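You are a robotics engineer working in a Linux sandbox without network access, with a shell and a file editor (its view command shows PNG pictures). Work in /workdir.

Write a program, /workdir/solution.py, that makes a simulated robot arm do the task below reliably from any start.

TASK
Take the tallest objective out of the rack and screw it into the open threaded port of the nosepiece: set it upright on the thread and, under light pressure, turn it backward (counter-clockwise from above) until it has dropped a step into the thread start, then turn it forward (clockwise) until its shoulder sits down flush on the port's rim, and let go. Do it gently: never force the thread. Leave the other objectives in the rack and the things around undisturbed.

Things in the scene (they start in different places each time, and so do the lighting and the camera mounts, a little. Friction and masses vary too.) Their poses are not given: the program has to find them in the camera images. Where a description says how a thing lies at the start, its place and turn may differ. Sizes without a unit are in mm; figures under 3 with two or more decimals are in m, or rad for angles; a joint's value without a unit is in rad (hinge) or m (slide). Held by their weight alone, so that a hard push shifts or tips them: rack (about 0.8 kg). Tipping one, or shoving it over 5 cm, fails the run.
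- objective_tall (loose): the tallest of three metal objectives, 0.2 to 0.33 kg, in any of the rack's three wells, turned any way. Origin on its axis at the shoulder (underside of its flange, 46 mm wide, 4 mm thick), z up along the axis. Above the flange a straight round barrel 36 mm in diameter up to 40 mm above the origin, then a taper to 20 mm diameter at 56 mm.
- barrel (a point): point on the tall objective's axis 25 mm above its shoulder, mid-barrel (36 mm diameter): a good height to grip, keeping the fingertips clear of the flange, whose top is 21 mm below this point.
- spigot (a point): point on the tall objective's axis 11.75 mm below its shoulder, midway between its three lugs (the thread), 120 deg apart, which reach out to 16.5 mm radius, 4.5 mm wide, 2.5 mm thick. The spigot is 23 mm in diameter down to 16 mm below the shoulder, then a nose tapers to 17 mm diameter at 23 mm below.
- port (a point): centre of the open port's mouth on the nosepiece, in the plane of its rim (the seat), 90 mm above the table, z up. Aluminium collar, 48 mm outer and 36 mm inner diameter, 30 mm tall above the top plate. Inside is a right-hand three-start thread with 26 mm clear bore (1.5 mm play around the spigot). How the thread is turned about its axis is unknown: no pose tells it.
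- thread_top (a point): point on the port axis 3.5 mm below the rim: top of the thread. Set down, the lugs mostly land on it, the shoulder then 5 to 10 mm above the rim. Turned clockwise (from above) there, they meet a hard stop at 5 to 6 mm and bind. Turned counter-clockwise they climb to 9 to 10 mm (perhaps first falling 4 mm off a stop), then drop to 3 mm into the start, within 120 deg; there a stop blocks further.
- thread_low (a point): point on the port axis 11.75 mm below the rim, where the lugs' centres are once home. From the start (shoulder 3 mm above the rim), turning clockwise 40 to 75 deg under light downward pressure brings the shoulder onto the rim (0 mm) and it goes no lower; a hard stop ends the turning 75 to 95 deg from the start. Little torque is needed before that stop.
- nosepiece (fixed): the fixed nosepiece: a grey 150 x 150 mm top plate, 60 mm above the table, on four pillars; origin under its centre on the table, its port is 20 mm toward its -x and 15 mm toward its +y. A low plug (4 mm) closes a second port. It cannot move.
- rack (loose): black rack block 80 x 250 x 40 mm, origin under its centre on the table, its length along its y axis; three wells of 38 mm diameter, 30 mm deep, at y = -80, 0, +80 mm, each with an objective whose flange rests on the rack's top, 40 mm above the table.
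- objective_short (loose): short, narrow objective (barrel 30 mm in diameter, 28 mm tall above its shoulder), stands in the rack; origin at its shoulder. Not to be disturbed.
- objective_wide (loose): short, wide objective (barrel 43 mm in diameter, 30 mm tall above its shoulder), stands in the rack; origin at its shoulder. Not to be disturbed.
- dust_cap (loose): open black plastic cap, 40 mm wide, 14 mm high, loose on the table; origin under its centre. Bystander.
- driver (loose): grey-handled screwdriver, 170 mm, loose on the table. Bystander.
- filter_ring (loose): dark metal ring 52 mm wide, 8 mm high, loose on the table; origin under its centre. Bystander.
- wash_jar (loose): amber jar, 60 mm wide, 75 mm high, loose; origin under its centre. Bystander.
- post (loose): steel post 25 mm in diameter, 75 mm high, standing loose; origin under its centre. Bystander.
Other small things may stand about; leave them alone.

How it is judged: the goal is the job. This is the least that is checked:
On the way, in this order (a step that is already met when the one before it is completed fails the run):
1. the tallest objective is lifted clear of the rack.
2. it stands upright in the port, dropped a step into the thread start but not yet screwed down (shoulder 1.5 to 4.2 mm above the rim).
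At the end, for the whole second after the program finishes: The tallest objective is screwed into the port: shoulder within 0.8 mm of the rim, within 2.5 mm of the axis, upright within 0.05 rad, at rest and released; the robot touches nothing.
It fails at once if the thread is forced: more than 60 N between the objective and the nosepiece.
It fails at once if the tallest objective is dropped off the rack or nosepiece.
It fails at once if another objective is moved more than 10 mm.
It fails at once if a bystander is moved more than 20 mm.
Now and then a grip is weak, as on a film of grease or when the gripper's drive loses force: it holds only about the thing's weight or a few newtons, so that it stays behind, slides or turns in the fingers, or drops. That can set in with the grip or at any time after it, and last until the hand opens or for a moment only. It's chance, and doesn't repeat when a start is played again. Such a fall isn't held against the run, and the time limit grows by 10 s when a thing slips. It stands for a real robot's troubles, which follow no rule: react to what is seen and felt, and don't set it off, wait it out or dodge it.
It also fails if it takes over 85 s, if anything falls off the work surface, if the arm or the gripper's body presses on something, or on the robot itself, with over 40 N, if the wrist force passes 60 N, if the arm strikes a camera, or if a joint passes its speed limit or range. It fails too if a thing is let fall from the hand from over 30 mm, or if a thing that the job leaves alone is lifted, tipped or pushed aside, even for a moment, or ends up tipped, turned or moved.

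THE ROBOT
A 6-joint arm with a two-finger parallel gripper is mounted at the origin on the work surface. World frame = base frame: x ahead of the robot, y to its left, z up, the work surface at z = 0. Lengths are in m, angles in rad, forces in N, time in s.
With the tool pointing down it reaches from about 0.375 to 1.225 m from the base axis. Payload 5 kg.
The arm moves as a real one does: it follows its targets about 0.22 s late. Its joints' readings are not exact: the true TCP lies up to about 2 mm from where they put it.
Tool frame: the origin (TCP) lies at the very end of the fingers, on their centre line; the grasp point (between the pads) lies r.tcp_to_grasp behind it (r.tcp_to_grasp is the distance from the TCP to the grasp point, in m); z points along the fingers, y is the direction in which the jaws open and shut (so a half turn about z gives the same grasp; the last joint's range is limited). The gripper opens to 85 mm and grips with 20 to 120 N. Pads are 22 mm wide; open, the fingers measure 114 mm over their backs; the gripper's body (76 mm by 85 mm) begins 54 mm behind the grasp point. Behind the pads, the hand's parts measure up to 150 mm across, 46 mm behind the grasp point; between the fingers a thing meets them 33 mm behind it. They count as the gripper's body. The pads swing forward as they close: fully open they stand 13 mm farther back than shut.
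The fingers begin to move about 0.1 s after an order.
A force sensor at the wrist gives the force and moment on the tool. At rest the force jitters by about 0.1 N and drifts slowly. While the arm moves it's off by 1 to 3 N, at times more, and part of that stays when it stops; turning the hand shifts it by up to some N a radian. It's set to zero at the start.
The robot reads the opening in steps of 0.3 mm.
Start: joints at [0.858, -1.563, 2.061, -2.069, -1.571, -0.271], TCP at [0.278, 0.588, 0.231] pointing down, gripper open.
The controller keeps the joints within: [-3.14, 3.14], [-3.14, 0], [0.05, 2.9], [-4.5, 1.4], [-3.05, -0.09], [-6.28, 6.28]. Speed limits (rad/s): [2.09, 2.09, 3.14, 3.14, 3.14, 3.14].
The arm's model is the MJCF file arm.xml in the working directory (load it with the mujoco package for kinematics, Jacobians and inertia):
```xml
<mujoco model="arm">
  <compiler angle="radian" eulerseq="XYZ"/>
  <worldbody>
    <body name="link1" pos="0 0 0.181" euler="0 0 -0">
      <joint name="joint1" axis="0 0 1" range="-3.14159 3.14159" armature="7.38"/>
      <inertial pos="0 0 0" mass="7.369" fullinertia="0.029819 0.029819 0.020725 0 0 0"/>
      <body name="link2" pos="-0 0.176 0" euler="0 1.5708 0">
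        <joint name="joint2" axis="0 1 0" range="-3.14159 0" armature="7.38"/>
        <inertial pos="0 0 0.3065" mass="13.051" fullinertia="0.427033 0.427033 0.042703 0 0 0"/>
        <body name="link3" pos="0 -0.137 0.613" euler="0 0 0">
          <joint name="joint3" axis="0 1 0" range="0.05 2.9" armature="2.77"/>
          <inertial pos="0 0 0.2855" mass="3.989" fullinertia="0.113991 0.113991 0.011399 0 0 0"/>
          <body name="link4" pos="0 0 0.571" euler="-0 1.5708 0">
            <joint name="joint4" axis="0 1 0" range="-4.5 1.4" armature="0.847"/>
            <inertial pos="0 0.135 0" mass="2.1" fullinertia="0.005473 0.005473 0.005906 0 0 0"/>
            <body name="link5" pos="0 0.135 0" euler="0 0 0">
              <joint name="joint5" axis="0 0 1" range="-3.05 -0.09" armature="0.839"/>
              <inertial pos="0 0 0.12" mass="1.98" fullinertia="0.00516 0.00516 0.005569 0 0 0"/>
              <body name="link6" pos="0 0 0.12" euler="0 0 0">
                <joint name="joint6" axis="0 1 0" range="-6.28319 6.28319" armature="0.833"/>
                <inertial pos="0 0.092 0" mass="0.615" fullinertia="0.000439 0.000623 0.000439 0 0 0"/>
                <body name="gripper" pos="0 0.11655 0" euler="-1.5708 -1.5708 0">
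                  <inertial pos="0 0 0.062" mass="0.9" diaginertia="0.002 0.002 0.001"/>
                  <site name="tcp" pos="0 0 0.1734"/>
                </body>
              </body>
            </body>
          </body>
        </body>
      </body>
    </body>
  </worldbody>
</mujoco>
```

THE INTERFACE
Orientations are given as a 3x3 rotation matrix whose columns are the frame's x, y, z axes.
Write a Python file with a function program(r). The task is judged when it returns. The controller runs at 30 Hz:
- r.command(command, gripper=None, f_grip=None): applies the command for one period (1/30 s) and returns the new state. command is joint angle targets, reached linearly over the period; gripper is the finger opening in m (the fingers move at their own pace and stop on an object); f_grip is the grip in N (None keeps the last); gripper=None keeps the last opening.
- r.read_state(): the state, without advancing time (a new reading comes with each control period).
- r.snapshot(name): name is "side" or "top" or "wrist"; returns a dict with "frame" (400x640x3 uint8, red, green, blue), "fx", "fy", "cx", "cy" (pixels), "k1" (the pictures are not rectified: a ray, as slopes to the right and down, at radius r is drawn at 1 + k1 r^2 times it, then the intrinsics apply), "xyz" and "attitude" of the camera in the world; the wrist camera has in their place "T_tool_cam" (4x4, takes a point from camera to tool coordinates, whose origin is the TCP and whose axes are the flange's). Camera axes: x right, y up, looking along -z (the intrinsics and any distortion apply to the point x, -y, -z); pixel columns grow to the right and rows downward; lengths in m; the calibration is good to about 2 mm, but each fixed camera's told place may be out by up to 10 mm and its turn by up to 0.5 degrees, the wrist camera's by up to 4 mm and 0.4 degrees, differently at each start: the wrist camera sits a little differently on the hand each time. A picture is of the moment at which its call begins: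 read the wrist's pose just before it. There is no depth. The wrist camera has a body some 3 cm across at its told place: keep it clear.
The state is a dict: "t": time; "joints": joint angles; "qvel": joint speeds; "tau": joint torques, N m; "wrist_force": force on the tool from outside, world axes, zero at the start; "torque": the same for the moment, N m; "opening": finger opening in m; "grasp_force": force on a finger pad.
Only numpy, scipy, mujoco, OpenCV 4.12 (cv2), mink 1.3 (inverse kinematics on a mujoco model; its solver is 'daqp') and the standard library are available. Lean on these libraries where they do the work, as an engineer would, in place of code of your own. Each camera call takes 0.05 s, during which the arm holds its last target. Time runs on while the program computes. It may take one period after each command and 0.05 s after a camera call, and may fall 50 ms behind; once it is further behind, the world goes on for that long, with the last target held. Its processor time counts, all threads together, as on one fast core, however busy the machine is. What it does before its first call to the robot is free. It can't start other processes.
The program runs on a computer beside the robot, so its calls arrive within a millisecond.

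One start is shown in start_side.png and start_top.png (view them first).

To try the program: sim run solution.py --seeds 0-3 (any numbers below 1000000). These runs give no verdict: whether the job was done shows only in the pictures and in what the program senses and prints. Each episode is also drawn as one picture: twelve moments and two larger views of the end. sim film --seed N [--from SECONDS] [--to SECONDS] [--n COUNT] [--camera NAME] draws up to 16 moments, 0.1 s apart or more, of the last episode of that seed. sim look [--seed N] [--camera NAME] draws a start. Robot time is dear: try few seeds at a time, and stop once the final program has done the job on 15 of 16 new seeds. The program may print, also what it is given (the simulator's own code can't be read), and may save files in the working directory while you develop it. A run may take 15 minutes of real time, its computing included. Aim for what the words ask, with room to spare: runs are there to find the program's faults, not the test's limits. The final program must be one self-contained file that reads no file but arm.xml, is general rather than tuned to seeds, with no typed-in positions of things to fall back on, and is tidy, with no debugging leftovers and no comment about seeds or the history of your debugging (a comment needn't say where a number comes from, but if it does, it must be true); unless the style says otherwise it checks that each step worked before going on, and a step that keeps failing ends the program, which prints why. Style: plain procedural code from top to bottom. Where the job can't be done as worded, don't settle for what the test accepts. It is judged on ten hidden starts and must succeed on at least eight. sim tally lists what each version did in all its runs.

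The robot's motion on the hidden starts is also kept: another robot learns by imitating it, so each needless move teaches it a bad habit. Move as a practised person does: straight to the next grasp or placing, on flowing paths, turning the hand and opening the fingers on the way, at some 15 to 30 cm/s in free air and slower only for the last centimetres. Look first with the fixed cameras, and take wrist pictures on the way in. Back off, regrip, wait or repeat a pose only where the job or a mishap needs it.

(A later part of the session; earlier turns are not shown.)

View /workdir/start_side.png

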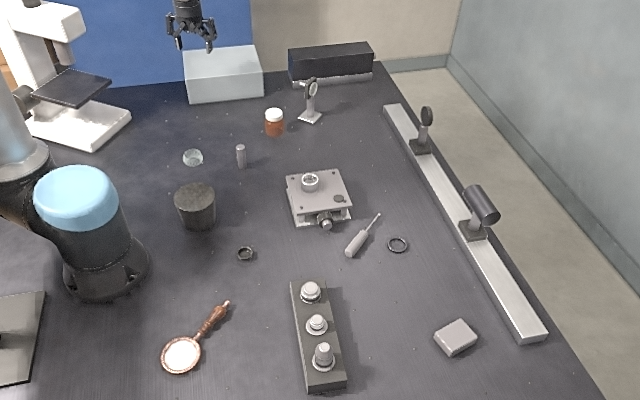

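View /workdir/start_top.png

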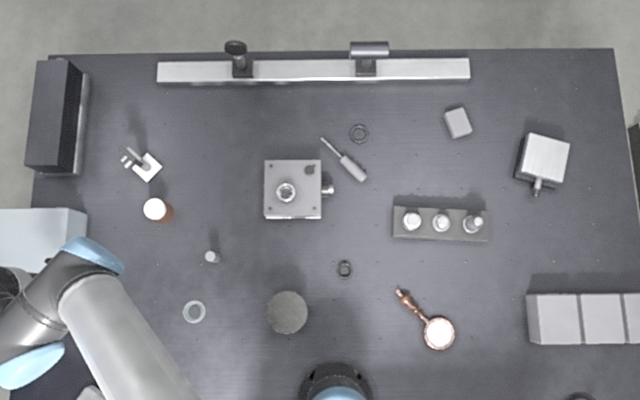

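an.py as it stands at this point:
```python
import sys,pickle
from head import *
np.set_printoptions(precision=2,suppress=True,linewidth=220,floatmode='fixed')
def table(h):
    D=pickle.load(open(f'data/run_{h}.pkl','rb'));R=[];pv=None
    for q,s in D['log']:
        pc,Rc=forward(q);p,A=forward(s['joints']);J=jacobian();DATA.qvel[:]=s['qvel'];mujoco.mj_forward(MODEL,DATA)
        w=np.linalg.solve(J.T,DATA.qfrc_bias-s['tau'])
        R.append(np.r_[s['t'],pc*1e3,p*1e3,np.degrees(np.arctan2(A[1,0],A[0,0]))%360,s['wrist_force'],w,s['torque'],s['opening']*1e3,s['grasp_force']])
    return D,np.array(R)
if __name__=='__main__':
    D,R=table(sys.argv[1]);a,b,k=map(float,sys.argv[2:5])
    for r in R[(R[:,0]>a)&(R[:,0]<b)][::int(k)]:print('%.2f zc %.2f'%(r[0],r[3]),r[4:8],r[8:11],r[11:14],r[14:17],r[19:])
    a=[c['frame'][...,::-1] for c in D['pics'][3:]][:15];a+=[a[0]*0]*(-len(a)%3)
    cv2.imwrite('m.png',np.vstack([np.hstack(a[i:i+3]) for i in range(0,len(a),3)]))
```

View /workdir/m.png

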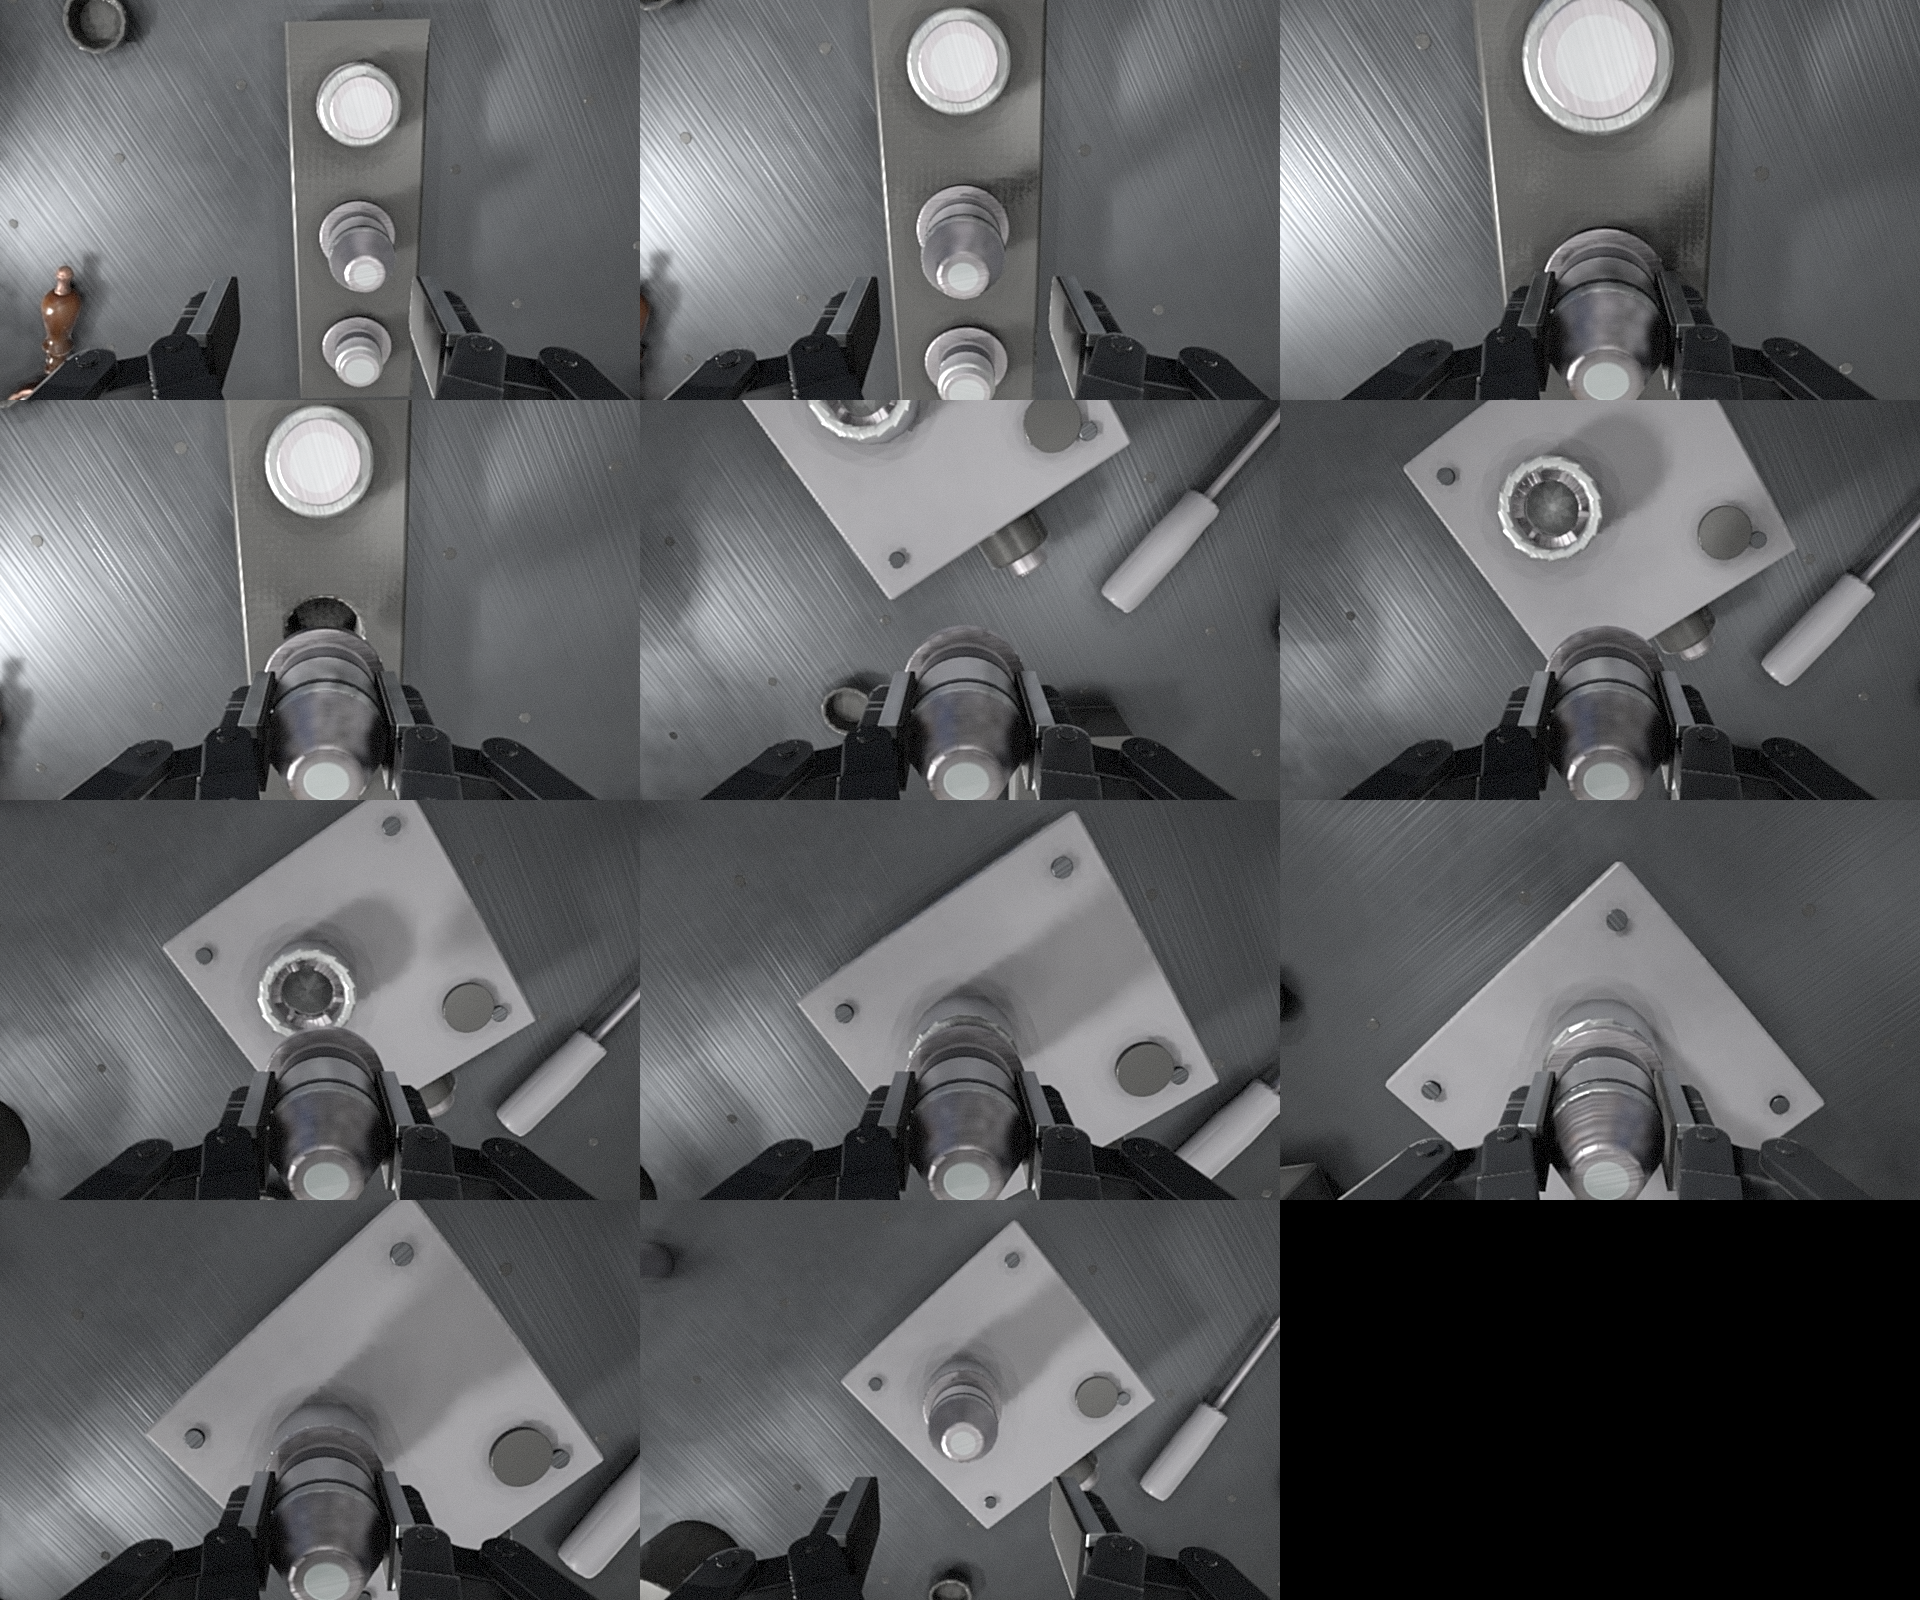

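```bash
cd /workdir; cat > v8.py <<'E'
from an import *
for h in('641378','ac1158'):
    D,R=table(h);P=D['pics'];w=P[2];T=w['T_tool_cam'];d,_=fit_outline(dict(w, xyz=T[:3, 3], attitude=T[:3, :3]), pads_outline(), np.zeros(3), [.005] * 3, .001)
    ref=None
    for c in P[5:-1]:
        A=pointing_down(0);v=dict(c,xyz=A@(T[:3,3]-d),attitude=A@T[:3,:3]);p=np.array([0,0,-.01])
        E=np.vstack([arc(.023,.0035,20,0,1.1),arc(.01,.056,20,0,2.2),arc(.018,.040,14,0,1.)])
        a,s=fit_outline(v,E,p,[.003]*3,.001)
        if ref is None:ref=a
        b,s2=fit_outline(v,E,ref,[0,0,.03],.0005)
        zs=np.arange(-.03,.01,.0002);sc=edge_scores(v,E,ref+np.outer(zs,[0,0,1]),1)
        print(round(c['state']['t'],1),a*1e3,round(s,2),(b-ref)[2:]*1e3,round(s2,2),'next',sc[abs(zs)>.001].max().round(2))
    bias=np.zeros(3);L=D['log'];out=[]
    for (_,a),(_,s) in zip(L,L[1:]):
        dt=s['t']-a['t'];forward(s['joints']);J=jacobian();DATA.qvel[:]=s['qvel'];DATA.qacc[:]=(s['qvel']-a['qvel'])/dt;mujoco.mj_inverse(MODEL,DATA)
        f=np.linalg.solve(J.T,DATA.qfrc_inverse-s['tau'])[:3]
        bias+=(s['wrist_force']-f-bias)*dt/.4;out.append(np.r_[s['t'],s['wrist_force']-bias,f])
    print(np.array(out)[110:330:7]);print(np.array(out)[430:620:12])
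E
python v8.py
```

```text
5.4 [ -1.56   0.22 -13.33] 0.55 [-0.11] 0.56 next 0.48
6.2 [ -1.78   0.33 -13.89] 0.5 [-0.22] 0.49 next 0.44
7.5 [ -1.56   0.33 -13.33] 0.45 [-0.17] 0.45 next 0.36
7.7 [ -1.56   0.44 -13.33] 0.42 [0.00] 0.41 next 0.31
7.9 [ -0.56   0.22 -11.22] 0.44 [-0.11] 0.41 next 0.33
9.5 [ -1.56   0.56 -13.33] 0.46 [0.00] 0.43 next 0.34
16.0 [ -1.33   0.33 -12.56] 0.43 [0.22] 0.42 next 0.31
21.1 [ -1.89  -0.33 -12.56] 0.33 [1.17] 0.32 next 0.32
[[ 4.08  1.69  1.25 -1.26 -0.25 -0.31 -0.33]
 [ 4.32  0.77  0.79  0.13 -1.56  0.32  3.87]
 [ 4.55 -0.32  0.97  1.96 -1.58  0.90  2.79]
 [ 4.78 -0.62  0.72  1.44 -0.73 -0.83  0.36]
 [ 5.02 -3.69  2.84 12.44 -3.01  1.98 10.35]
 [ 5.25 -3.89  2.79 12.22 -2.83  2.38 10.91]
 [ 5.53 -2.93  2.27 10.50 -3.11  1.67  9.62]
 [ 5.77 -0.55  0.26 -2.74 -2.31  1.42  0.27]
 [ 6.00 -2.31 -0.34 -0.42 -1.84  1.45  0.62]
 [ 6.28 -0.81  0.54  0.09 -0.66  0.91  1.48]
 [ 6.52  1.29 -0.54 -2.40  5.60  1.66 -5.88]
 [ 6.75  5.20  1.87 -4.44  8.31  5.48 -5.80]
 [ 6.98  5.57  2.77 -4.86  4.56  1.22 -4.63]
 [ 7.22  4.54  1.75 -5.37  0.43 -1.22 -4.03]
 [ 7.45  3.50  0.57 -2.46  0.90 -2.24 -3.69]
 [ 7.78  3.31 -0.96 -3.20  5.16 -4.64 -4.50]
 [ 8.07 -1.13 -2.70 -2.80 -3.40 -3.50 -2.00]
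 [ 8.30 -1.32 -2.79 -2.35 -0.46 -0.19 -2.93]
 [ 8.53 -0.78 -1.55 -2.81  0.84  0.03 -3.57]
 [ 8.77  0.69 -0.70 -3.61  0.30  0.15 -3.84]
 [ 9.00  0.23 -0.54 -3.94 -0.09 -0.39 -3.05]
 [ 9.23  0.17 -0.05 -2.59 -0.62  0.26 -2.77]
 [ 9.47 -0.06  0.00 -2.77 -0.38 -0.27 -2.72]
 [ 9.75  0.05 -0.08 -2.72  0.25 -0.41 -3.25]
 [ 9.98  0.12  0.11 -3.16  1.01 -0.25 -3.54]
 [10.22  0.40 -0.15 -3.31  0.10  0.34 -3.14]
 [10.45  0.25  0.13 -2.95 -0.56 -0.29 -2.38]
 [10.68  0.10 -0.07 -3.37 -0.10  0.01 -3.73]
 [10.92  0.40  0.11 -3.38 -0.20 -0.09 -2.73]
 [11.15  0.33  0.07 -3.68  0.11  0.46 -3.10]
 [11.38  0.38 -0.04 -3.21  0.16 -0.23 -3.21]
 [11.62 -0.01  0.02 -3.50  0.16 -0.44 -3.59]]
[[15.05 -1.35  0.23  2.47 -1.10 -0.34  2.78]
 [15.45 -1.17 -0.09  2.66 -0.85 -0.34  2.25]
 [15.85 -0.61  0.16  2.26 -0.48 -0.15  2.61]
 [16.30  0.08  0.45  2.21 -0.67 -0.02  3.05]
 [16.70 -0.30 -0.35  3.91 -0.38 -0.47  4.00]
 [17.10  0.04 -0.30  3.00  0.46 -0.30  2.56]
 [17.50  0.28 -0.41  0.26  0.50  0.18 -0.05]
 [17.90  0.22 -0.33 -1.30  0.34 -0.02 -1.90]
 [18.30  0.02 -0.43 -2.68  0.45  0.20 -2.68]
 [18.70 -0.14 -0.59 -3.11 -0.18 -0.31 -3.02]
 [19.10 -0.30 -0.05 -3.66  0.76 -0.08 -3.49]
 [19.50 -1.18  0.20 -0.36 -0.67  0.57 -0.52]
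 [19.90 -1.86  0.25  3.00 -0.78 -0.98  3.02]
 [20.30 -2.20  0.02  4.56 -1.54  0.64  5.68]
 [20.70  0.85 -1.36  4.09  1.31 -1.26  3.61]
 [21.10  0.45 -2.32  4.05  1.02 -2.17  3.82]]
5.7 [ -0.78   0.11 -12.22] 0.47 [0.06] 0.47 next 0.41
6.6 [-0.33  0.00 -9.67] 0.43 [0.17] 0.42 next 0.38
7.8 [ 1.89 -0.44 -7.89] 0.3 [1.89] 0.31 next 0.31
8.1 [  1.22   0.00 -10.00] 0.38 [-3.39] 0.38 next 0.38
8.3 [ 0.00 -0.11 -9.22] 0.42 [-0.11] 0.36 next 0.36
9.9 [ 0.33  0.00 -8.67] 0.34 [-3.28] 0.38 next 0.38
23.9 [ -1.00   0.33 -12.56] 0.39 [0.11] 0.38 next 0.3
29.0 [  0.44  -0.22 -10.11] 0.36 [-0.06] 0.29 next 0.29
[[ 3.99  0.73  2.95  1.39 -0.68  0.43  1.08]
 [ 4.28  1.04  1.08  0.12  0.84  0.02 -0.80]
 [ 4.51  0.55  0.61 -1.82 -0.50  0.11  1.01]
 [ 4.74 -0.24  0.46 -0.11 -2.44  0.58  3.46]
 [ 4.97 -0.91  0.34  1.24 -0.14  0.36  0.91]
 [ 5.21 -0.40  0.11  0.68 -0.00 -0.31  0.13]
 [ 5.44 -2.02  2.23  9.46 -1.89  1.56  7.92]
 [ 5.67 -1.51  1.78  8.77 -1.89  1.48  8.34]
 [ 5.96  0.45 -0.27 -1.91 -0.37 -0.42 -1.71]
 [ 6.19 -0.18 -0.09 -1.27 -1.10  0.76  1.04]
 [ 6.42 -0.45 -0.10 -0.70 -0.83  0.35 -0.02]
 [ 6.71 -0.28  0.41 -1.56  2.25 -1.10 -4.71]
 [ 6.94  1.01 -0.43 -2.10  3.48  2.04 -3.82]
 [ 7.17  1.66  1.26 -3.32  3.92  5.04 -2.33]
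 [ 7.41  2.94  2.72 -3.77  2.67  1.68 -3.10]
 [ 7.64  2.39  1.48 -2.79  2.36  0.68 -3.29]
 [ 7.92  2.90  4.30 -2.34  5.75  7.48 -3.88]
 [ 8.21  0.70 -0.04 -3.92 -1.54 -5.50 -2.10]
 [ 8.49 -0.26 -3.40 -2.88 -1.54 -4.47 -2.16]
 [ 8.72 -0.13 -2.61 -2.42  0.69 -0.90 -2.96]
 [ 8.96  0.77 -1.58 -2.48  0.81 -0.20 -3.37]
 [ 9.19  0.31 -0.96 -2.75  0.94 -0.25 -2.69]
 [ 9.43 -0.27 -0.60 -2.54 -1.58 -0.56 -0.69]
 [ 9.66 -0.12 -0.22 -1.90 -0.76 -0.31 -1.33]
 [ 9.89 -0.06 -0.19 -1.87  0.61 -0.36 -2.76]
 [10.18  0.09  0.03 -2.19  1.16  0.38 -3.11]
 [10.41  0.02 -0.01 -2.47  0.13  0.05 -2.60]
 [10.64 -0.15  0.01 -2.51 -0.25 -0.18 -2.22]
 [10.88  0.18 -0.08 -2.47  0.27 -0.51 -3.06]
 [11.11  0.12 -0.01 -2.41  0.24  0.13 -2.75]
 [11.34  0.19 -0.01 -2.60  0.69  0.31 -3.20]
 [11.57 -0.04  0.07 -2.55  0.25 -0.64 -2.37]]
[[15.01 -2.34 -1.83  5.84 -1.94 -1.51  6.07]
 [15.41 -2.29 -0.50  9.33 -2.43 -0.72  9.39]
 [15.81 -4.55 -0.95 12.93 -4.36  0.09 13.11]
 [16.21 -6.47 -0.96 15.23 -6.65 -1.30 15.38]
 [16.61 -7.63 -1.09 14.99 -6.96 -1.77 14.70]
 [17.01 -7.15 -0.95 14.81 -7.29 -1.49 14.54]
 [17.41 -6.92 -1.12 13.39 -6.40 -1.28 13.61]
 [17.81 -6.38 -0.10 13.52 -6.18 -0.04 12.61]
 [18.21 -6.01 -1.53 13.73 -6.53 -1.42 13.37]
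 [18.61 -6.11 -2.08 12.40 -5.87 -2.30 12.51]
 [19.01 -5.63 -4.35 10.62 -4.97 -3.88 10.43]
 [19.41 -1.80 -5.65  6.26 -1.61 -5.75  5.64]
 [19.81 -0.26 -5.39  4.15 -0.21 -4.97  3.63]
 [20.21 -0.39 -0.32 -2.33  0.27 -0.07 -2.72]
 [20.61  0.24 -0.11 -2.21  1.09 -0.02 -2.86]
 [21.01 -0.22 -0.64 -2.00  0.25 -0.91 -2.10]]
```

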